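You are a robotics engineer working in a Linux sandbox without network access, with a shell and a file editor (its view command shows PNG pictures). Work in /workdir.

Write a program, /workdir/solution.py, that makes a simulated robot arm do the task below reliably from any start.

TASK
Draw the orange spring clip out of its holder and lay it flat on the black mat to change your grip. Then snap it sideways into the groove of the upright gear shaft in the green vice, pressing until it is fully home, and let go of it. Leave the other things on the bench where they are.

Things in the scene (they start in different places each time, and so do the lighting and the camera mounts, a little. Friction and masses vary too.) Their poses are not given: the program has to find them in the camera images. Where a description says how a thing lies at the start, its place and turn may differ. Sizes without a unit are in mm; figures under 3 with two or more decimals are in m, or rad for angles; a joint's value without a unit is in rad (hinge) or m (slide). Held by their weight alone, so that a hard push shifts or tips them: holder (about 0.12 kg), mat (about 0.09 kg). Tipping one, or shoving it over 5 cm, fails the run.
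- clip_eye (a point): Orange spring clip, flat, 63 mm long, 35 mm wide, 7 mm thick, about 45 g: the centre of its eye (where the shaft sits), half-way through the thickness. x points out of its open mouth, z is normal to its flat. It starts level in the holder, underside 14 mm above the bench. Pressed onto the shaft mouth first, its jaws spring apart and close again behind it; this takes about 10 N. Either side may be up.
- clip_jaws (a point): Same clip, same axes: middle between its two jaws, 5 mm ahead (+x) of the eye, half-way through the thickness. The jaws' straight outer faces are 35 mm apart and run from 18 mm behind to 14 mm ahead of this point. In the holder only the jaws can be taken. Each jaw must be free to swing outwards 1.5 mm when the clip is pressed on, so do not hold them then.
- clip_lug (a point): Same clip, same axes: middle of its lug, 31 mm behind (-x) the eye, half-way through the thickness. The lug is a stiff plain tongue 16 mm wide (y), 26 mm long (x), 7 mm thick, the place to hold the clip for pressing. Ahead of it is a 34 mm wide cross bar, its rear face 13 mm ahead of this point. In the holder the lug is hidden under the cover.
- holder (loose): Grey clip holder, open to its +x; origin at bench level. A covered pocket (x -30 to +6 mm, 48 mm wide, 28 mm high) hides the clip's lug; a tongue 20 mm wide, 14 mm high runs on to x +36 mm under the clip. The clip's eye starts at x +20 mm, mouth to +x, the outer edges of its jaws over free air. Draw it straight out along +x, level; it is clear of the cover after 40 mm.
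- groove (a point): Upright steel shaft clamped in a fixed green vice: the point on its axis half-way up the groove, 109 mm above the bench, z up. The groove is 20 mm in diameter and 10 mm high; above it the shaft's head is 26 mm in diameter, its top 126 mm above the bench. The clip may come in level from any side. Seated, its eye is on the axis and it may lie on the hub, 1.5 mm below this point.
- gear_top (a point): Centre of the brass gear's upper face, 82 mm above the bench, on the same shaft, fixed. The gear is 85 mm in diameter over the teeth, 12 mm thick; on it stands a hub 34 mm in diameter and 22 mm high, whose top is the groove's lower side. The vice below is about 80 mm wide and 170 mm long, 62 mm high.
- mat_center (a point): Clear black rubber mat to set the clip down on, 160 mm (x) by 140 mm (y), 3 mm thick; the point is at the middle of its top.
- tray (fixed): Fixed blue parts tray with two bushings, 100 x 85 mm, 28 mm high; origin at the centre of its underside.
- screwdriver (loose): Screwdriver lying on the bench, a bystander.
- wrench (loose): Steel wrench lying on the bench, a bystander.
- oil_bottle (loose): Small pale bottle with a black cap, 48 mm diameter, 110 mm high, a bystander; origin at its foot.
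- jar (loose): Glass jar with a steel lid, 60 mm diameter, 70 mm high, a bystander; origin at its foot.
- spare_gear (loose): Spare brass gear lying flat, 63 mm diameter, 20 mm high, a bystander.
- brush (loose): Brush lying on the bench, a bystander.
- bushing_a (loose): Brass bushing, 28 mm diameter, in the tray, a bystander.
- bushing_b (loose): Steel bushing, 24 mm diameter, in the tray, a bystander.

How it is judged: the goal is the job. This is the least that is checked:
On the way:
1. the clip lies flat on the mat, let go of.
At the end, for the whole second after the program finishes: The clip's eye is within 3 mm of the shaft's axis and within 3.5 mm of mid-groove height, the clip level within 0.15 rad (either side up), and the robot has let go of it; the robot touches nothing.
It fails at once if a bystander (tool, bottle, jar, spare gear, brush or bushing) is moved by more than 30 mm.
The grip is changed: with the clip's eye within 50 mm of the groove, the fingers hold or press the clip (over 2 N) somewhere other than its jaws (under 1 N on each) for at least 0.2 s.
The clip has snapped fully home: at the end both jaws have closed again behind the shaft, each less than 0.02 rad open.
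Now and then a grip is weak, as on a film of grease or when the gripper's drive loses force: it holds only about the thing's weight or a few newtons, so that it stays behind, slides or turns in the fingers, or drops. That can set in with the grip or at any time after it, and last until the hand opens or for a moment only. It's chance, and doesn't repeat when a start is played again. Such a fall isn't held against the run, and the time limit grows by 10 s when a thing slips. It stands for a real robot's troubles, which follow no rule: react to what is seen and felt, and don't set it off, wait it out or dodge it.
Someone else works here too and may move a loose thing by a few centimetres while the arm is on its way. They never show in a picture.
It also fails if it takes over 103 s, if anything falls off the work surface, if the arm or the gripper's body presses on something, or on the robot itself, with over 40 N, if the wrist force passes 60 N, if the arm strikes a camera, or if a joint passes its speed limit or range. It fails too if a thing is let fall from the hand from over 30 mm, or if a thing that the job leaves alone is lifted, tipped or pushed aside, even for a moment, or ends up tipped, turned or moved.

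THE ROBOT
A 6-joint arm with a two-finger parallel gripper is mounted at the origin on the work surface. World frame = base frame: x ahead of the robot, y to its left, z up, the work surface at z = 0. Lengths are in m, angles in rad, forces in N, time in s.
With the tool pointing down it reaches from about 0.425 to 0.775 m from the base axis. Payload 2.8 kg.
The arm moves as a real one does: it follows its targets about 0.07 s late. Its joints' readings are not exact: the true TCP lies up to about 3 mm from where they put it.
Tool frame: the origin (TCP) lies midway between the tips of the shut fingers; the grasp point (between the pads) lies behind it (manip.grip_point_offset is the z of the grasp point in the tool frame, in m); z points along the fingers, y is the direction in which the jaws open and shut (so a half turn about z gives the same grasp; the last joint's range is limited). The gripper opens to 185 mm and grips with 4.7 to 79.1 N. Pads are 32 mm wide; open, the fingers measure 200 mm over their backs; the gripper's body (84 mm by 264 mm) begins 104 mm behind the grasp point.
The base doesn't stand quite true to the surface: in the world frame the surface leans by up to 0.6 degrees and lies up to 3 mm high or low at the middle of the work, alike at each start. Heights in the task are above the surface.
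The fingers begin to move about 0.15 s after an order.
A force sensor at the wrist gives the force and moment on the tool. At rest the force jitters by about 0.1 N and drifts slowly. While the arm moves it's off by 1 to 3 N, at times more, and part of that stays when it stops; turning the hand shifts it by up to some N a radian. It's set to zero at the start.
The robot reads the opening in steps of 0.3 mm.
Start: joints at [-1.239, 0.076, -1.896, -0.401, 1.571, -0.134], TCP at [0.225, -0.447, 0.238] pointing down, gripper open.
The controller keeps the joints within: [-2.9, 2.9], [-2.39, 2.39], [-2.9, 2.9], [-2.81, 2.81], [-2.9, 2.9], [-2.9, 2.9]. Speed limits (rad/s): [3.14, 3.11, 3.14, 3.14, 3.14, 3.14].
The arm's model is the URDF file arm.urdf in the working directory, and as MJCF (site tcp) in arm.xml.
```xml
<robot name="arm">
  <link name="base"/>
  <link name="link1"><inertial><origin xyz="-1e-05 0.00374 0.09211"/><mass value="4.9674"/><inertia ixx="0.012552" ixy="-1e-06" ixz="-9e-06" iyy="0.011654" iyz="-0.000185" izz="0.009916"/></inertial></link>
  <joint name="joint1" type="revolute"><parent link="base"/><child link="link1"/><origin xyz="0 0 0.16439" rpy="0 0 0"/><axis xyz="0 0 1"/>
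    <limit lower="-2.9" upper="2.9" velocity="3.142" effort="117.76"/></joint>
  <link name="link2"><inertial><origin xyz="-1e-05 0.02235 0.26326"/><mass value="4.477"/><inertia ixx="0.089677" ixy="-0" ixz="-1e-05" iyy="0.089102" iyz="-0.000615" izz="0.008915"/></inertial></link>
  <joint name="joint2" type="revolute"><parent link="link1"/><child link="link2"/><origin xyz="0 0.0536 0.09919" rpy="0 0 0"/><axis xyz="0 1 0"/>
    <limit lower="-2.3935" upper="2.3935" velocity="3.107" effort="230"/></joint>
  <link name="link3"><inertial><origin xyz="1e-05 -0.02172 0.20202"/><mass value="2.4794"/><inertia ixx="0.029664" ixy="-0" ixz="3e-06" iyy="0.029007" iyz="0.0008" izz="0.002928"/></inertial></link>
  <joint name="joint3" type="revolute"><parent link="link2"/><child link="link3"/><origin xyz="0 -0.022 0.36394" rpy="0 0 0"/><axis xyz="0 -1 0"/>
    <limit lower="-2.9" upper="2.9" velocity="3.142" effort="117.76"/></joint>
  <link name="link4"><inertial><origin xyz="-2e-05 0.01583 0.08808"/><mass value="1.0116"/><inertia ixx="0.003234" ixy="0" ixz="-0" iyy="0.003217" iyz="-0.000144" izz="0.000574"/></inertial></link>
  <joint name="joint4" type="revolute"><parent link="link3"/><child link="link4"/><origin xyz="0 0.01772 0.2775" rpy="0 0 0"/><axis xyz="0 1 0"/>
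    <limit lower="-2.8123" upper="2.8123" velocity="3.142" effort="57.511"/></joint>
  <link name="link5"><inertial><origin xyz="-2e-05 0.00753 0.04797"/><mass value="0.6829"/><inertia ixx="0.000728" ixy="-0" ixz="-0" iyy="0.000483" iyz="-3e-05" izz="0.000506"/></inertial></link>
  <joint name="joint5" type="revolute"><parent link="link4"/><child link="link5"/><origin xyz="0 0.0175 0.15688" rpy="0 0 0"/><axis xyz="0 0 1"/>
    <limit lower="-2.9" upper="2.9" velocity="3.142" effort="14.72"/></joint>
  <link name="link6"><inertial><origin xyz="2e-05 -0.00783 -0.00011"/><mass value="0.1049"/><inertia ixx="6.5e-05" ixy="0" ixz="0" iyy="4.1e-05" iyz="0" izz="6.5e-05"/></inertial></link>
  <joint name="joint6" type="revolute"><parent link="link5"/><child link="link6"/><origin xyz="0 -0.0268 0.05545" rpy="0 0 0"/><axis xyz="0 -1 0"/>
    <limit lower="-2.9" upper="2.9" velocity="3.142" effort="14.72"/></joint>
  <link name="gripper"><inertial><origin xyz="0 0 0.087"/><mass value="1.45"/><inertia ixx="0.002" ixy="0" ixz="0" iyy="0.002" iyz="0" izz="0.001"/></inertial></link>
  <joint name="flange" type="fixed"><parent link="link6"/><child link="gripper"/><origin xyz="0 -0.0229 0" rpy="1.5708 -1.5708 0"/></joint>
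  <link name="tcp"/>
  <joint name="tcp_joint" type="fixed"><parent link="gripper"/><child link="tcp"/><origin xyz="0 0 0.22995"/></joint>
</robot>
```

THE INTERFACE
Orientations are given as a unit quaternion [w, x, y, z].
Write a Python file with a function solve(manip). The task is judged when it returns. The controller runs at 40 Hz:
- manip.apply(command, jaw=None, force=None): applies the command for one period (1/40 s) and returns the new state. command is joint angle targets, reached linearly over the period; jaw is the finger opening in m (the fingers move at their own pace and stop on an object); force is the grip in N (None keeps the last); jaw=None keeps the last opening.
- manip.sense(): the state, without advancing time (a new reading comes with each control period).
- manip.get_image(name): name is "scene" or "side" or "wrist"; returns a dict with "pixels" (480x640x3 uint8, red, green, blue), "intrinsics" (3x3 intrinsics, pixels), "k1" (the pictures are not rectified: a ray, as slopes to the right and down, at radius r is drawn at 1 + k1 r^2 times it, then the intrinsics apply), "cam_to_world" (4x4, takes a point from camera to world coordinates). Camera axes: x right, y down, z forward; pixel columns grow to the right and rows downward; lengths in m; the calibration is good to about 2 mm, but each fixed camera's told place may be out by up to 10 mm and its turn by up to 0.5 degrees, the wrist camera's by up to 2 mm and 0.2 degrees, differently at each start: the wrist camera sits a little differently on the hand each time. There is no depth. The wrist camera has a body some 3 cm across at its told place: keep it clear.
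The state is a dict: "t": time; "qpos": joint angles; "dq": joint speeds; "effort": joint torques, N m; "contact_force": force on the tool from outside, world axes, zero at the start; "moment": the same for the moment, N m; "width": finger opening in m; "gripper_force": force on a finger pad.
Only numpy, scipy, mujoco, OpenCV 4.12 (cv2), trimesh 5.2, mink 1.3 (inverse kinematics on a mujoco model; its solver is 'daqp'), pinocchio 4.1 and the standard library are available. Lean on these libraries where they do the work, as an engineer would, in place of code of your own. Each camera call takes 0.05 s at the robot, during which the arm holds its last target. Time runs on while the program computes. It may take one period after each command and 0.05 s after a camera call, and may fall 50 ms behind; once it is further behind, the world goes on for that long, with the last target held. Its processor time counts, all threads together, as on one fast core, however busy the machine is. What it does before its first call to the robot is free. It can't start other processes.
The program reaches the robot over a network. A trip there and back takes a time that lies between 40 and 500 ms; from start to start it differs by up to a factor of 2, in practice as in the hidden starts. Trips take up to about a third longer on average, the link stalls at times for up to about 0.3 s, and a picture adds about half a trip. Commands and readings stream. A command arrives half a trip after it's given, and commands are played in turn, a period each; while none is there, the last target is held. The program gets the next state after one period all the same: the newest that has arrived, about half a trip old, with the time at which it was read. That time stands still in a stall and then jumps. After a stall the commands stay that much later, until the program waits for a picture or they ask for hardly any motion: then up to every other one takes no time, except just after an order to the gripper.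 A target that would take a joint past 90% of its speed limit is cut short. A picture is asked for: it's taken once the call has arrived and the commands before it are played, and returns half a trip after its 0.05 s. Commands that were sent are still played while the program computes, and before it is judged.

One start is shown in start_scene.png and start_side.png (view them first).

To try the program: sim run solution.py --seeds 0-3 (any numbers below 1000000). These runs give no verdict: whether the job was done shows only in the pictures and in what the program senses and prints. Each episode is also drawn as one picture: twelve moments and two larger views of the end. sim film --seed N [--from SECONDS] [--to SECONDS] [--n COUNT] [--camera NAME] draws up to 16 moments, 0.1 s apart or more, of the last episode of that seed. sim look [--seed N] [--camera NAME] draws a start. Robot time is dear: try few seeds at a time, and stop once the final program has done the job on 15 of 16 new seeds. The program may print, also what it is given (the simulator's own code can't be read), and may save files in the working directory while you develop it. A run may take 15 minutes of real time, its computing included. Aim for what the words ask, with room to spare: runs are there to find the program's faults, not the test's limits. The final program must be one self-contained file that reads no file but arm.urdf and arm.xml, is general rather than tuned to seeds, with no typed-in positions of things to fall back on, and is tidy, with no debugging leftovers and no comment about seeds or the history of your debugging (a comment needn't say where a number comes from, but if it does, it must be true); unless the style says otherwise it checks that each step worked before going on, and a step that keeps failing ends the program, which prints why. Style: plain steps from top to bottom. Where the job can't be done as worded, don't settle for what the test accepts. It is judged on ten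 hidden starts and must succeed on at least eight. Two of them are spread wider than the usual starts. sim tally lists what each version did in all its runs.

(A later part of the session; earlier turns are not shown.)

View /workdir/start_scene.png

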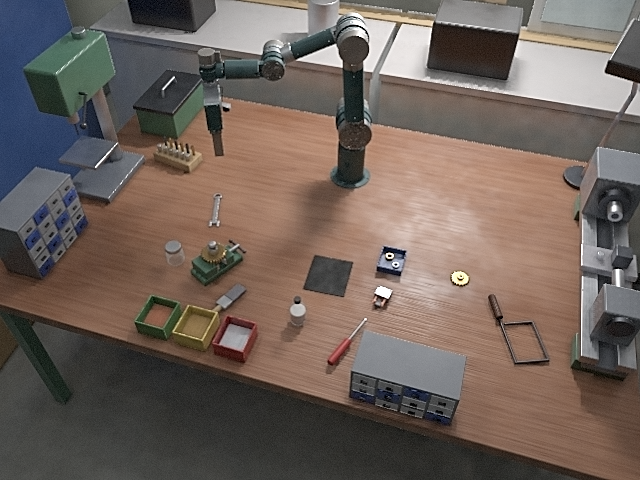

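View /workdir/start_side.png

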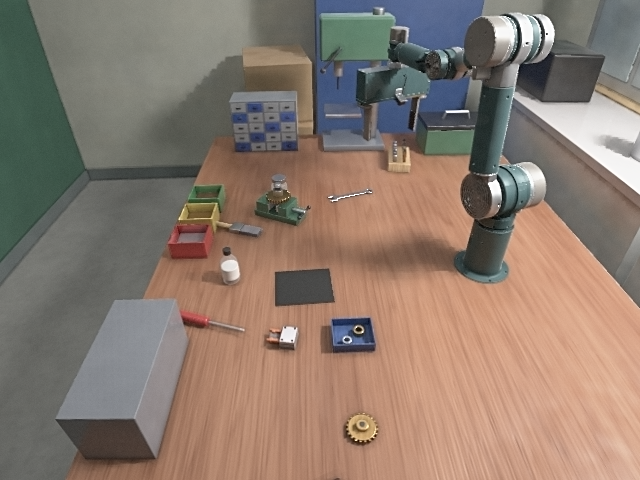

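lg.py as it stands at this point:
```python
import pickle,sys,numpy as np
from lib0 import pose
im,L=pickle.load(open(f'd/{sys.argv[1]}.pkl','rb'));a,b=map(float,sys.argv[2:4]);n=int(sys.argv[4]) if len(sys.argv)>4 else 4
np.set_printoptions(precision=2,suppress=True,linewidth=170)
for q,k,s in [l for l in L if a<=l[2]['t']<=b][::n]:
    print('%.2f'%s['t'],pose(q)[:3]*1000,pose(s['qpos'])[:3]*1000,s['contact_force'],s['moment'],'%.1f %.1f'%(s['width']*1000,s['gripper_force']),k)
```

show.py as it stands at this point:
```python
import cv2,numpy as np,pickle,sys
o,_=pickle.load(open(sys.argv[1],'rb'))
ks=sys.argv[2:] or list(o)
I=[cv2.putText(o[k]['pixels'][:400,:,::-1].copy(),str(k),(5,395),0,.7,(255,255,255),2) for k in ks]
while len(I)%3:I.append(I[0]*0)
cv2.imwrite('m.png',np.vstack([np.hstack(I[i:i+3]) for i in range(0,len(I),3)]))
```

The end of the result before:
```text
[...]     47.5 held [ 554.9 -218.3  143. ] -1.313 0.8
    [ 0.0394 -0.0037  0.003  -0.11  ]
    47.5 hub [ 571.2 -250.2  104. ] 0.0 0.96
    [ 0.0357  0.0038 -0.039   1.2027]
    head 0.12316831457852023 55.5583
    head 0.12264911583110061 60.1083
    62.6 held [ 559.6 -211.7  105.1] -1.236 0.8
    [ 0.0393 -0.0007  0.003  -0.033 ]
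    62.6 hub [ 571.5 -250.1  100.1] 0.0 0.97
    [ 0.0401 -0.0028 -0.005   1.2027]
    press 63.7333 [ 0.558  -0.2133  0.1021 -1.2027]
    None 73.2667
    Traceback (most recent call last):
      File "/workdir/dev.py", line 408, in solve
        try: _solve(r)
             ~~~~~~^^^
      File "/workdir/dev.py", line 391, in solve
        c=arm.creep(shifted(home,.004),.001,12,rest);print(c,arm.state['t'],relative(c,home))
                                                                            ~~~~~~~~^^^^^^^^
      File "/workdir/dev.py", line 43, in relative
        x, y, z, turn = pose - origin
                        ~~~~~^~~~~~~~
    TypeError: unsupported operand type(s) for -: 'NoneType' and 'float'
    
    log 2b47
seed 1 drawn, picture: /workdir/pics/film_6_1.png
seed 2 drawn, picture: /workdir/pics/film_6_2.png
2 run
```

```bash
cd /workdir; python lg.py 0779 43 57 8; python lg.py 2b47 50 80 10;  python show.py d/2b47.pkl $(python -c "import pickle;print(*list(pickle.load(open('d/2b47.pkl','rb'))[0])[5:])")
```

View /workdir/m.png

View /workdir/pics/film_6_2.png

```text
43.06 [ 561.78 -206.44  140.  ] [ 561.84 -206.32  139.8 ] [-0.14  0.06 -0.56] [0.02 0.01 0.  ] 15.0 70.0 {}
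43.25 [ 567.39 -217.2   140.  ] [ 561.84 -206.31  139.81] [-0.1   0.16 -0.54] [0.01 0.   0.  ] 15.0 70.0 {}
43.46 [ 575.22 -232.23  140.  ] [ 561.83 -206.33  139.8 ] [-0.15  0.34 -0.51] [ 0.03 -0.01 -0.01] 15.0 70.0 {}
43.66 [ 575.59 -232.93  136.48] [ 566.21 -215.22  140.98] [ 0.44 -0.09  0.49] [0.07 0.03 0.01] 15.0 70.0 {}
43.86 [ 575.59 -232.93  129.85] [ 575.24 -232.65  140.43] [ 0.68 -0.89 -0.55] [-0.1  -0.06  0.  ] 15.0 70.0 {}
44.06 [ 575.59 -232.93  129.85] [ 576.07 -234.14  139.28] [-0.31 -0.04  0.6 ] [ 0.03  0.03 -0.  ] 15.0 70.0 {}
44.26 [ 575.59 -232.93  129.85] [ 574.91 -233.52  129.14] [-0.66  0.3  -1.64] [0.02 0.03 0.01] 15.0 70.0 {}
44.46 [ 575.59 -232.93  129.85] [ 575.28 -233.71  129.26] [ 0.08  0.16 -0.41] [ 0.01 -0.01  0.  ] 15.0 70.0 {}
44.66 [ 575.59 -232.93  129.85] [ 575.41 -233.79  129.38] [ 0.06  0.16 -0.63] [0.01 0.   0.01] 15.0 70.0 {}
44.86 [ 575.59 -232.93  129.85] [ 575.1  -233.47  128.96] [ 0.21 -0.12 -0.63] [ 0.02 -0.    0.01] 15.0 70.0 {}
45.03 [ 575.59 -232.93  129.85] [ 575.1  -233.46  128.96] [ 0.09 -0.07 -0.57] [0. 0. 0.] 15.0 70.0 {}
45.26 [ 575.59 -232.93  129.85] [ 575.33 -232.89  128.95] [ 0.09  0.05 -0.36] [ 0.02 -0.    0.  ] 15.0 70.0 {}
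45.43 [ 575.59 -232.93  129.79] [ 575.48 -232.84  129.52] [ 0.05 -0.09 -0.23] [ 0.02 -0.    0.  ] 15.0 70.0 {}
45.66 [ 575.59 -232.93  129.29] [ 575.68 -232.94  129.87] [ 0.23 -0.03 -0.6 ] [ 0.02 -0.    0.  ] 15.0 70.0 {}
45.86 [ 575.59 -232.93  128.87] [ 575.68 -232.93  129.87] [ 0.17  0.04 -0.51] [0.02 0.   0.  ] 15.0 70.0 {}
46.06 [ 575.59 -232.93  128.86] [ 575.78 -232.96  129.88] [ 0.04  0.24 -0.46] [ 0.02  0.01 -0.01] 15.0 70.0 {}
46.24 [ 575.59 -232.93  128.76] [ 575.76 -232.98  129.8 ] [-0.01  0.11 -0.52] [0.02 0.01 0.  ] 15.0 70.0 {}
46.46 [ 575.59 -232.93  128.76] [ 575.78 -232.98  129.81] [-0.05  0.17 -0.53] [0.02 0.01 0.  ] 15.0 70.0 {}
46.66 [ 575.59 -232.93  128.76] [ 575.78 -232.98  129.82] [-0.19  0.07 -0.46] [ 0.02  0.   -0.01] 15.0 70.0 {}
46.86 [ 575.59 -232.93  128.76] [ 575.85 -233.03  129.73] [ 0.02  0.16 -0.36] [ 0.02 -0.    0.  ] 15.0 70.0 {}
47.06 [ 575.59 -232.93  128.29] [ 575.74 -232.96  129.03] [-0.04  0.21 -0.38] [ 0.02 -0.    0.  ] 15.0 70.0 {}
47.24 [ 575.59 -232.93  127.9 ] [ 575.72 -232.95  128.9 ] [ 0.03  0.1  -0.32] [0.01 0.   0.  ] 15.0 70.0 {}
47.46 [ 575.59 -232.93  127.69] [ 575.79 -232.98  128.55] [ 0.06 -0.05  0.12] [ 0.01  0.   -0.  ] 15.0 70.0 {}
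47.66 [ 575.59 -232.93  127.19] [ 575.54 -232.85  127.79] [ 0.08 -0.1  -0.23] [0.01 0.   0.  ] 15.0 70.0 {}
47.86 [ 575.59 -232.93  126.79] [ 575.69 -232.92  127.78] [ 0.14  0.04 -0.16] [ 0.01  0.   -0.  ] 15.0 70.0 {}
48.05 [ 575.59 -232.93  126.51] [ 575.57 -232.87  127.22] [ 0.47 -0.18  0.04] [0.01 0.01 0.01] 15.0 70.0 {}
48.26 [ 575.59 -232.93  126.01] [ 575.54 -232.86  126.7 ] [ 0.18  0.03 -0.01] [ 0.01 -0.    0.  ] 15.0 70.0 {}
48.46 [ 575.59 -232.93  125.69] [ 575.71 -232.94  126.68] [ 0.29  0.01 -0.01] [0.   0.01 0.  ] 15.0 70.0 {}
48.65 [ 575.59 -232.93  125.4 ] [ 575.53 -232.84  125.98] [ 0.02  0.01 -0.28] [0.01 0.   0.  ] 15.0 70.0 {}
48.84 [ 575.59 -232.93  124.9 ] [ 575.55 -232.85  125.59] [ 0.18  0.09 -0.08] [ 0.01 -0.    0.01] 15.0 70.0 {}
49.05 [ 575.59 -232.93  124.63] [ 575.72 -232.96  125.73] [0.27 0.02 0.16] [0.01 0.02 0.01] 15.0 70.0 {}
49.25 [ 575.59 -232.93  124.34] [ 575.59 -232.89  124.91] [0.12 0.18 0.86] [0.   0.01 0.01] 15.0 70.0 {}
49.46 [ 575.59 -232.93  123.84] [ 575.72 -232.94  124.77] [0.01 0.23 1.16] [0.01 0.   0.  ] 15.0 70.0 {}
49.66 [ 575.59 -232.93  123.77] [ 575.87 -233.04  124.77] [-0.25  0.05  1.19] [ 0.01 -0.    0.  ] 15.0 70.0 {}
49.85 [ 575.59 -232.93  124.85] [ 575.87 -233.01  124.26] [-0.06  0.51  3.42] [ 0.03 -0.03  0.  ] 15.0 70.0 {}
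50.03 [ 575.59 -232.93  125.83] [ 575.85 -233.    124.1 ] [-0.04  0.58  4.  ] [ 0.03 -0.05  0.02] 15.0 70.0 {}
50.25 [ 575.59 -232.93  125.84] [ 575.87 -233.04  123.95] [ 0.43 -0.01  4.36] [-0.12 -0.16  0.01] 15.0 70.0 {}
50.44 [ 575.59 -232.93  125.84] [ 575.39 -232.79  123.57] [ 0.79 -0.94  6.32] [-0.41 -0.39  0.01] 15.0 70.0 {}
50.64 [ 575.59 -232.93  125.84] [ 575.18 -232.7   123.41] [ 1.09 -0.83  6.66] [-0.44 -0.44  0.01] 15.0 70.0 {}
50.86 [ 575.59 -232.93  125.84] [ 575.18 -232.68  123.39] [ 1.09 -0.92  6.71] [-0.45 -0.44  0.01] 15.0 70.0 {}
51.04 [ 575.59 -232.93  125.84] [ 575.18 -232.68  123.39] [ 1.14 -0.93  6.76] [-0.44 -0.44  0.02] 15.0 70.0 {}
51.26 [ 575.59 -232.93  125.84] [ 575.18 -232.68  123.4 ] [ 1.09 -0.92  6.7 ] [-0.44 -0.44  0.02] 15.0 70.0 {}
51.45 [ 575.59 -232.93  125.84] [ 575.18 -232.68  123.4 ] [ 1.21 -0.99  6.79] [-0.44 -0.43  0.01] 15.0 70.0 {}
51.65 [ 575.59 -232.93  125.84] [ 575.18 -232.68  123.39] [ 1.05 -0.86  6.7 ] [-0.44 -0.43  0.01] 15.0 70.0 {}
51.86 [ 575.59 -232.93  125.41] [ 575.17 -232.7   123.39] [ 1.11 -0.9   6.73] [-0.44 -0.43  0.02] 15.0 70.0 {}
52.06 [ 575.59 -232.93  124.91] [ 575.17 -232.69  123.39] [ 1.1  -0.89  6.61] [-0.44 -0.44  0.01] 15.0 70.0 {}
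52.23 [ 575.59 -232.93  124.41] [ 575.18 -232.68  123.38] [ 1.12 -0.98  6.68] [-0.44 -0.43  0.02] 15.0 70.0 {}
52.46 [ 575.59 -232.93  123.91] [ 575.18 -232.68  123.4 ] [ 1.13 -0.97  6.75] [-0.44 -0.44  0.02] 15.0 70.0 {}
52.66 [ 575.59 -232.93  123.41] [ 575.19 -232.69  123.4 ] [ 1.18 -0.96  6.75] [-0.44 -0.44  0.01] 15.0 70.0 {}
52.86 [ 575.59 -232.93  122.91] [ 575.18 -232.68  123.4 ] [ 1.1  -0.96  6.71] [-0.44 -0.43  0.01] 15.0 70.0 {}
53.03 [ 575.59 -232.93  122.42] [ 575.24 -232.69  123.43] [-0.15  0.15  6.47] [-0.2  -0.13 -0.  ] 15.0 70.0 {}
53.26 [ 575.59 -232.93  122.42] [ 575.47 -232.81  123.6 ] [-0.43  0.59  5.17] [-0.02  0.01 -0.  ] 15.0 70.0 {}
53.45 [ 575.59 -232.93  122.42] [ 575.72 -232.94  123.43] [-0.74  0.79  6.16] [-0.01  0.01 -0.  ] 15.0 70.0 {}
53.63 [ 575.59 -232.93  122.24] [ 575.83 -233.01  123.26] [-0.88  1.12  6.74] [-0.01  0.04 -0.01] 15.0 70.0 {}
53.86 [ 575.59 -232.93  122.24] [ 575.83 -233.    123.26] [-0.84  1.08  6.79] [-0.01  0.04 -0.  ] 15.0 70.0 {}
54.05 [ 575.59 -232.93  122.24] [ 575.84 -233.    123.27] [-1.    1.09  6.74] [-0.01  0.05 -0.01] 15.0 70.0 {}
54.25 [ 575.59 -232.93  122.24] [ 575.84 -233.    123.27] [-0.99  1.09  6.77] [-0.01  0.05 -0.  ] 15.0 70.0 {}
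54.46 [ 575.59 -232.93  122.24] [ 575.84 -233.    123.26] [-1.01  1.03  6.67] [-0.01  0.04 -0.  ] 15.0 70.0 {}
54.66 [ 575.59 -232.93  122.24] [ 575.85 -233.01  123.28] [-0.93  1.14  6.79] [-0.01  0.04 -0.01] 15.0 70.0 {}
54.85 [ 575.59 -232.93  122.24] [ 575.84 -233.01  123.27] [-0.95  1.1   6.73] [-0.01  0.05 -0.  ] 15.0 70.0 {}
55.06 [ 575.59 -232.93  122.24] [ 575.83 -233.01  123.27] [-0.96  1.09  6.72] [-0.    0.04 -0.01] 15.0 70.0 {}
50.00 [ 557.65 -204.67  129.64] [ 557.7  -204.77  129.96] [ 0.   -0.   -0.61] [ 0.01 -0.01  0.01] 15.5 67.4 {}
50.23 [ 557.65 -204.67  129.01] [ 557.72 -204.75  130.01] [-0.   -0.02 -0.59] [ 0.01 -0.    0.01] 15.5 67.4 {}
50.52 [ 557.65 -204.67  129.01] [ 557.97 -204.88  130.23] [ 0.19 -0.1  -0.46] [ 0.02 -0.02  0.  ] 15.5 67.4 {}
50.75 [ 557.65 -204.67  128.92] [ 557.77 -204.78  129.95] [ 0.05 -0.05 -0.76] [0.02 0.   0.01] 15.5 67.4 {}
51.02 [ 557.65 -204.67  128.92] [ 557.81 -204.8   129.98] [-0.01 -0.07 -0.67] [ 0.02 -0.   -0.  ] 15.5 67.4 {}
51.24 [ 557.65 -204.67  128.92] [ 557.81 -204.79  129.98] [ 0.02 -0.05 -0.74] [0.02 0.   0.01] 15.5 67.4 {}
51.50 [ 557.65 -204.67  128.55] [ 557.64 -204.71  129.16] [-0.04 -0.27 -0.54] [0.01 0.01 0.  ] 15.5 67.4 {}
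51.76 [ 557.65 -204.67  127.93] [ 557.6  -204.69  128.93] [ 0.1  -0.09 -0.39] [ 0.01 -0.    0.01] 15.5 67.4 {}
52.02 [ 557.65 -204.67  127.93] [ 557.89 -204.83  128.81] [ 0.35 -0.03 -0.13] [ 0.   -0.01  0.01] 15.5 67.4 {}
52.25 [ 557.65 -204.67  127.3 ] [ 557.6  -204.68  127.98] [ 0.36  0.12 -0.32] [0.01 0.   0.  ] 15.5 67.4 {}
52.49 [ 557.65 -204.67  126.85] [ 557.6  -204.69  127.86] [ 0.27  0.   -0.33] [0.02 0.   0.  ] 15.5 67.4 {}
52.75 [ 557.65 -204.67  126.68] [ 557.71 -204.6   127.39] [-0.28 -0.06 -0.7 ] [0.02 0.01 0.  ] 15.5 67.4 {}
53.01 [ 557.65 -204.67  126.05] [ 557.64 -204.56  126.77] [ 0.13 -0.28 -0.56] [ 0.02 -0.01  0.  ] 15.5 67.4 {}
53.23 [ 557.65 -204.67  125.76] [ 557.64 -204.56  126.76] [-0.02 -0.17 -0.53] [ 0.01 -0.    0.01] 15.5 67.4 {}
53.51 [ 557.65 -204.67  125.42] [ 557.59 -204.54  125.95] [-0.06 -0.14 -0.9 ] [0.02 0.   0.  ] 15.5 67.4 {}
53.76 [ 557.65 -204.67  124.8 ] [ 557.65 -204.57  125.68] [ 0.04  0.03 -0.65] [ 0.01 -0.01  0.01] 15.5 67.4 {}
54.02 [ 557.65 -204.67  124.67] [ 557.93 -204.7   125.73] [ 0.   -0.13 -0.52] [ 0.02 -0.01  0.  ] 15.5 67.4 {}
54.26 [ 557.65 -204.67  124.14] [ 557.7  -204.59  124.89] [-0.19 -0.17 -0.06] [ 0.01  0.01 -0.  ] 15.5 67.4 {}
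54.51 [ 557.65 -204.67  123.7 ] [ 557.73 -204.61  124.71] [-0.08  0.03  0.27] [0.01 0.02 0.  ] 15.5 67.4 {}
54.75 [ 557.65 -204.67  123.65] [ 557.93 -204.71  124.55] [-0.05 -0.13  0.48] [-0.05 -0.04  0.01] 15.5 67.4 {}
55.01 [ 557.65 -204.67  123.03] [ 557.82 -204.65  123.85] [-0.18 -0.2   1.55] [-0.08 -0.06  0.01] 15.5 67.4 {}
55.27 [ 557.65 -204.67  122.83] [ 557.81 -204.66  123.83] [-0.05 -0.09  1.49] [-0.08 -0.06  0.02] 15.5 67.4 {}
55.51 [ 557.65 -204.67  122.42] [ 557.8  -204.65  123.21] [-0.12  0.03  2.59] [-0.08 -0.03  0.01] 15.5 67.4 {}
55.74 [ 557.65 -204.67  124.61] [ 557.78 -204.63  122.93] [-0.22  0.11  2.97] [-0.09 -0.03  0.  ] 15.5 67.4 {}
56.01 [ 557.65 -204.67  124.67] [ 557.82 -204.65  122.73] [-0.58  0.01  3.47] [-0.11  0.01 -0.  ] 15.5 67.4 {}
56.23 [ 557.65 -204.67  124.67] [ 557.29 -204.43  122.18] [-0.02 -0.83  2.95] [-0.38 -0.07 -0.02] 15.5 67.4 {}
56.51 [ 557.65 -204.67  124.67] [ 556.49 -204.    122.61] [ 0.27 -0.37  2.49] [-0.21 -0.16  0.  ] 15.5 67.4 {}
56.76 [ 557.65 -204.67  124.67] [ 556.93 -204.21  123.63] [-0.5  -0.13  1.31] [ 0.    0.04 -0.  ] 15.5 67.5 {}
56.99 [ 557.65 -204.67  124.67] [ 557.32 -204.41  124.18] [-0.28 -0.03  0.48] [0.01 0.05 0.  ] 15.5 67.5 {}
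57.24 [ 557.65 -204.67  124.54] [ 557.47 -204.48  124.41] [-0.25 -0.09  0.16] [0.   0.02 0.01] 15.5 67.4 {}
57.52 [ 557.65 -204.67  123.92] [ 557.54 -204.51  124.51] [-0.27  0.04  0.23] [ 0.    0.03 -0.  ] 15.5 67.5 {}
57.77 [ 557.65 -204.67  123.54] [ 557.57 -204.53  124.56] [-0.26 -0.14  0.12] [0.   0.02 0.  ] 15.5 67.4 {}
58.02 [ 557.65 -204.67  123.53] [ 557.56 -204.52  124.55] [-0.17 -0.03  0.17] [0.   0.02 0.  ] 15.5 67.4 {}
58.25 [ 557.65 -204.67  123.53] [ 557.92 -204.83  124.89] [ 0.01 -0.39 -0.59] [0.01 0.01 0.01] 15.5 67.4 {}
58.51 [ 557.65 -204.67  123.53] [ 558.35 -205.04  125.22] [-0.03 -0.3  -0.58] [ 0.02 -0.01  0.01] 15.5 67.4 {}
58.74 [ 557.65 -204.67  123.53] [ 558.34 -205.04  124.51] [-0.33  0.19  0.33] [ 0.02  0.02 -0.  ] 15.5 67.4 {}
59.01 [ 557.65 -204.67  123.31] [ 558.33 -205.03  124.31] [-0.19  0.26  0.64] [ 0.02  0.03 -0.  ] 15.5 67.4 {}
59.25 [ 557.65 -204.67  122.92] [ 557.96 -204.85  123.9 ] [ 0.22 -0.09  1.23] [-0.13 -0.07  0.02] 15.5 67.4 {}
59.52 [ 557.65 -204.67  122.66] [ 557.83 -204.79  123.5 ] [ 0.34 -0.4   1.82] [-0.18 -0.11  0.02] 15.5 67.4 {}
59.75 [ 557.65 -204.67  122.13] [ 557.8  -204.78  123.12] [ 0.18 -0.48  2.55] [-0.2  -0.11  0.02] 15.5 67.4 {}
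60.00 [ 557.65 -204.67  121.93] [ 557.77 -204.76  122.87] [ 0.42 -0.14  3.06] [-0.21 -0.11  0.02] 15.5 67.4 {}
60.27 [ 557.65 -204.67  126.56] [ 557.76 -204.76  122.34] [-0.05 -0.18  3.87] [-0.21 -0.07  0.01] 15.5 67.4 {}
60.52 [ 555.99 -200.35  128.15] [ 557.75 -204.74  122.07] [-0.23  0.1   4.42] [-0.2  -0.05  0.01] 15.5 67.4 {}
60.77 [ 547.19 -177.54  128.15] [ 556.25 -204.03  122.35] [ 1.28 -0.7   6.42] [-0.35 -0.35  0.05] 15.0 69.7 {}
61.01 [ 546.14 -174.81  127.54] [ 555.73 -203.07  125.41] [ 0.16 -1.69 -0.73] [-0.11 -0.08  0.  ] 15.0 69.8 {}
61.24 [ 546.14 -174.81  118.58] [ 548.11 -181.79  127.61] [-0.28  0.95 -1.14] [0.09 0.04 0.  ] 15.0 69.8 {}
61.48 [ 546.14 -174.81  105.91] [ 545.96 -174.04  128.43] [ 0.21 -0.47 -0.65] [0.03 0.01 0.  ] 15.0 69.8 {}
61.74 [ 546.14 -174.81  102.15] [ 547.25 -174.62  123.87] [-0.37  0.51 -0.27] [ 0.02  0.01 -0.  ] 15.0 69.8 {}
62.73 [ 546.01 -176.95  102.15] [ 546.07 -174.79  101.92] [ 0.03  0.04 -0.46] [ 0.01 -0.    0.01] 15.0 69.8 {}
62.98 [ 545.73 -181.53  102.15] [ 546.05 -174.87  101.92] [-0.01  0.03 -0.34] [ 0. -0.  0.] 15.0 69.8 {}
63.23 [ 545.73 -181.53  102.15] [ 545.78 -175.76  101.93] [-0.18  0.06 -0.22] [ 0.09 -0.02  0.01] 15.0 69.8 {}
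63.47 [ 545.73 -181.53  102.15] [ 545.04 -181.65  101.91] [ 0.37 -0.21 -0.34] [ 0.02 -0.02  0.01] 15.0 69.8 {}
63.71 [ 545.73 -181.53  102.15] [ 545.54 -181.89  102.19] [ 0.19 -0.3  -0.5 ] [0.02 0.   0.01] 15.0 69.8 {}
63.98 [ 546.13 -182.58  102.15] [ 545.61 -181.93  102.15] [ 0.13 -0.17 -0.5 ] [0.01 0.   0.01] 15.0 69.8 {}
64.21 [ 546.57 -183.71  102.15] [ 545.61 -181.92  102.15] [ 0.11 -0.18 -0.54] [0.02 0.   0.  ] 15.0 69.8 {}
64.47 [ 546.7  -184.05  102.15] [ 546.16 -182.18  102.15] [ 0.04 -0.33 -0.53] [0.03 0.01 0.01] 15.0 69.8 {}
64.72 [ 546.92 -184.62  102.15] [ 546.89 -182.52  102.16] [ 0.15 -0.02 -0.63] [ 0.02 -0.    0.01] 15.0 69.8 {}
64.97 [ 547.23 -185.42  102.15] [ 546.87 -183.57  102.14] [-0.07 -0.3  -0.64] [ 0.01 -0.    0.  ] 15.0 69.8 {}
65.23 [ 547.56 -186.29  102.15] [ 546.96 -184.5   102.15] [-0.02  0.1  -0.59] [0.01 0.01 0.  ] 15.0 69.8 {}
65.47 [ 547.89 -187.14  102.15] [ 547.23 -185.29  102.14] [-0.06 -0.1  -0.69] [ 0.02 -0.01 -0.01] 15.0 69.8 {}
65.72 [ 548.18 -187.89  102.15] [ 547.55 -186.13  102.14] [ 0.    0.2  -0.74] [ 0.02 -0.    0.  ] 15.0 69.8 {}
65.96 [ 548.5  -188.72  102.15] [ 547.87 -186.93  102.14] [ 0.12  0.15 -0.85] [ 0.01 -0.01 -0.  ] 15.0 69.8 {}
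66.18 [ 548.8  -189.5   102.15] [ 548.16 -187.66  102.15] [ 0.12  0.02 -0.83] [ 0.02  0.   -0.  ] 15.0 69.8 {}
66.43 [ 549.08 -190.21  102.15] [ 548.43 -188.39  102.13] [-0.01 -0.3  -0.84] [ 0.02 -0.   -0.  ] 15.0 69.8 {}
66.72 [ 549.5  -191.31  102.15] [ 548.86 -189.48  102.14] [ 0.16  0.12 -0.81] [ 0.02 -0.01 -0.  ] 15.0 69.8 {}
66.97 [ 549.79 -192.07  102.15] [ 549.07 -190.25  102.16] [-0.28  0.   -0.79] [ 0.02 -0.01  0.  ] 15.0 69.8 {}
67.21 [ 550.12 -192.93  102.15] [ 549.44 -191.21  102.15] [-0.16  0.4  -0.77] [ 0.02 -0.   -0.01] 15.0 69.8 {}
67.44 [ 550.44 -193.74  102.15] [ 549.71 -191.96  102.15] [-0.07  0.13 -1.02] [ 0.01 -0.01  0.  ] 15.0 69.8 {}
67.72 [ 550.76 -194.59  102.15] [ 550.07 -192.87  102.16] [-0.03  0.03 -0.73] [0.01 0.   0.  ] 15.0 69.8 {}
67.98 [ 551.17 -195.64  102.15] [ 550.43 -193.83  102.14] [-0.2   0.02 -0.66] [ 0.01 -0.01 -0.  ] 15.0 69.8 {}
68.21 [ 551.4  -196.25  102.15] [ 550.68 -194.47  102.14] [ 0.13  0.25 -0.48] [0.01 0.   0.  ] 15.0 69.8 {}
68.48 [ 551.84 -197.37  102.15] [ 551.12 -195.6   102.14] [-0.06 -0.06 -0.72] [ 0.02 -0.    0.  ] 15.0 69.8 {}
68.72 [ 552.09 -198.03  102.15] [ 551.37 -196.24  102.14] [-0.02  0.25 -0.4 ] [ 0.01 -0.    0.01] 15.0 69.8 {}
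68.98 [ 552.51 -199.13  102.15] [ 551.88 -197.32  102.17] [ 0.53  0.83 -0.31] [ 0.23 -0.1   0.05] 15.0 69.8 {}
69.22 [ 552.69 -199.57  102.15] [ 552.14 -197.67  102.15] [ 0.95  1.92 -0.53] [ 0.46 -0.21  0.09] 15.0 69.8 {}
69.48 [ 553.02 -200.45  102.15] [ 552.68 -198.56  102.19] [ 1.64  3.43 -0.42] [ 0.88 -0.48  0.18] 15.0 69.8 {}
69.67 [ 553.29 -201.13  102.15] [ 552.88 -199.15  102.22] [ 2.08  4.03 -0.18] [ 1.04 -0.6   0.22] 15.0 69.8 {}
69.98 [ 553.58 -201.89  102.15] [ 553.12 -200.01  102.14] [1.7  4.62 0.08] [ 1.16 -0.48  0.2 ] 15.0 69.8 {}
70.22 [ 553.82 -202.52  102.15] [ 553.28 -200.61  102.02] [0.58 5.78 1.04] [ 1.37 -0.22  0.16] 15.0 69.8 {}
70.44 [ 554.05 -203.1   102.15] [ 553.5  -201.21  102.03] [0.52 5.64 1.31] [ 1.34 -0.19  0.14] 15.0 69.8 {}
70.72 [ 554.34 -203.85  102.15] [ 553.81 -202.01  102.08] [0.8  5.24 1.01] [ 1.29 -0.21  0.15] 15.0 69.8 {}
70.97 [ 554.56 -204.44  102.15] [ 554.03 -202.72  102.09] [0.94 4.59 1.05] [ 1.14 -0.29  0.14] 15.0 69.8 {}
71.19 [ 554.93 -205.39  102.15] [ 554.34 -203.53  102.18] [1.49 4.32 0.66] [ 1.08 -0.34  0.15] 15.0 69.8 {}
71.47 [ 555.24 -206.2   102.15] [ 554.63 -204.39  102.22] [1.51 4.   0.37] [ 0.88 -0.44  0.15] 15.0 69.8 {}
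71.73 [ 555.59 -207.1   102.15] [ 555.   -205.29  102.25] [1.72 3.04 0.68] [ 0.69 -0.48  0.13] 15.0 69.8 {}
71.97 [ 555.98 -208.11  102.15] [ 555.36 -206.27  102.28] [2.25 2.6  0.63] [ 0.52 -0.55  0.13] 15.0 69.8 {}
72.22 [ 556.29 -208.91  102.15] [ 555.7  -207.11  102.33] [2.31 1.5  1.61] [ 0.39 -0.58  0.14] 15.0 69.8 {}
72.47 [ 556.71 -210.    102.15] [ 556.13 -208.35  102.38] [2.88 1.43 1.43] [ 0.19 -0.69  0.13] 15.0 69.8 {}
72.72 [ 557.06 -210.92  102.15] [ 556.42 -209.1   102.37] [2.88 1.17 2.21] [ 0.13 -0.72  0.12] 15.0 69.8 {}
72.97 [ 557.24 -211.39  102.15] [ 556.91 -209.97  102.38] [3.58 1.45 2.48] [ 0.24 -0.9   0.17] 15.0 69.8 {}
73.22 [ 557.24 -211.39  102.15] [ 557.2  -210.99  102.35] [2.91 1.46 3.57] [ 0.21 -0.76  0.13] 15.0 69.8 {}
73.48 [ 557.42 -211.86  102.15] [ 557.34 -211.55  102.33] [2.38 1.34 4.62] [ 0.2  -0.64  0.11] 15.0 69.8 {}
73.68 [ 557.65 -212.44  102.15] [ 557.33 -211.54  102.32] [2.3  1.39 4.42] [ 0.2  -0.64  0.11] 15.0 69.8 {}
73.97 [ 557.72 -212.61  102.15] [ 557.47 -211.75  102.27] [1.3  1.65 6.13] [ 0.24 -0.38  0.06] 15.0 69.8 {}
74.20 [ 557.94 -213.2   102.15] [ 557.52 -212.43  102.24] [-0.07  2.17  7.31] [ 0.3  -0.01  0.01] 15.0 69.8 {}
74.47 [ 558.05 -213.47  102.15] [ 557.54 -212.59  102.22] [-0.28  2.17  7.78] [ 0.31 -0.   -0.  ] 15.0 69.8 {}
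74.72 [ 558.17 -213.78  102.15] [ 557.68 -212.91  102.16] [-3.    4.68 10.02] [ 0.88  0.65 -0.03] 15.0 69.8 {}
74.98 [ 558.19 -213.83  102.15] [ 557.74 -212.94  102.1 ] [-4.48  5.65 11.23] [ 1.08  1.02 -0.06] 15.0 69.8 {}
75.20 [ 558.2  -213.87  102.15] [ 557.76 -212.96  102.13] [-4.46  7.23 10.79] [ 1.49  1.05 -0.05] 15.0 69.9 {}
75.47 [ 558.21 -213.89  102.15] [ 557.79 -212.97  102.04] [-5.78  8.16 12.79] [ 1.68  1.33 -0.06] 15.0 69.9 {}
75.72 [ 558.21 -213.9   102.15] [ 557.81 -212.97  102.05] [-5.86  8.25 12.77] [ 1.68  1.32 -0.06] 15.0 69.9 {}
75.97 [ 558.21 -213.9   102.15] [ 557.8  -212.97  102.05] [-5.86  8.07 12.79] [ 1.68  1.33 -0.06] 15.0 69.9 {}
76.18 [ 558.21 -213.9   102.15] [ 557.8  -212.98  102.05] [-5.72  8.14 12.89] [ 1.67  1.33 -0.07] 15.0 69.9 {}
76.48 [ 558.21 -213.9   102.15] [ 557.8  -212.98  102.05] [-5.68  8.08 12.83] [ 1.68  1.33 -0.06] 15.0 69.9 {}
76.72 [ 558.21 -213.9   102.15] [ 557.8  -212.96  102.04] [-5.75  8.14 12.84] [ 1.68  1.33 -0.07] 15.0 69.9 {}
76.97 [ 558.21 -213.9   102.15] [ 557.79 -212.97  102.04] [-5.73  8.14 12.81] [ 1.67  1.33 -0.06] 15.0 69.9 {}
77.22 [ 558.21 -213.9   102.15] [ 557.79 -212.97  102.03] [-5.72  8.12 12.76] [ 1.68  1.33 -0.07] 15.0 69.9 {}
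77.47 [ 558.21 -213.9   102.15] [ 557.8  -212.97  102.05] [-5.74  8.1  12.84] [ 1.69  1.33 -0.07] 15.0 69.9 {}
```

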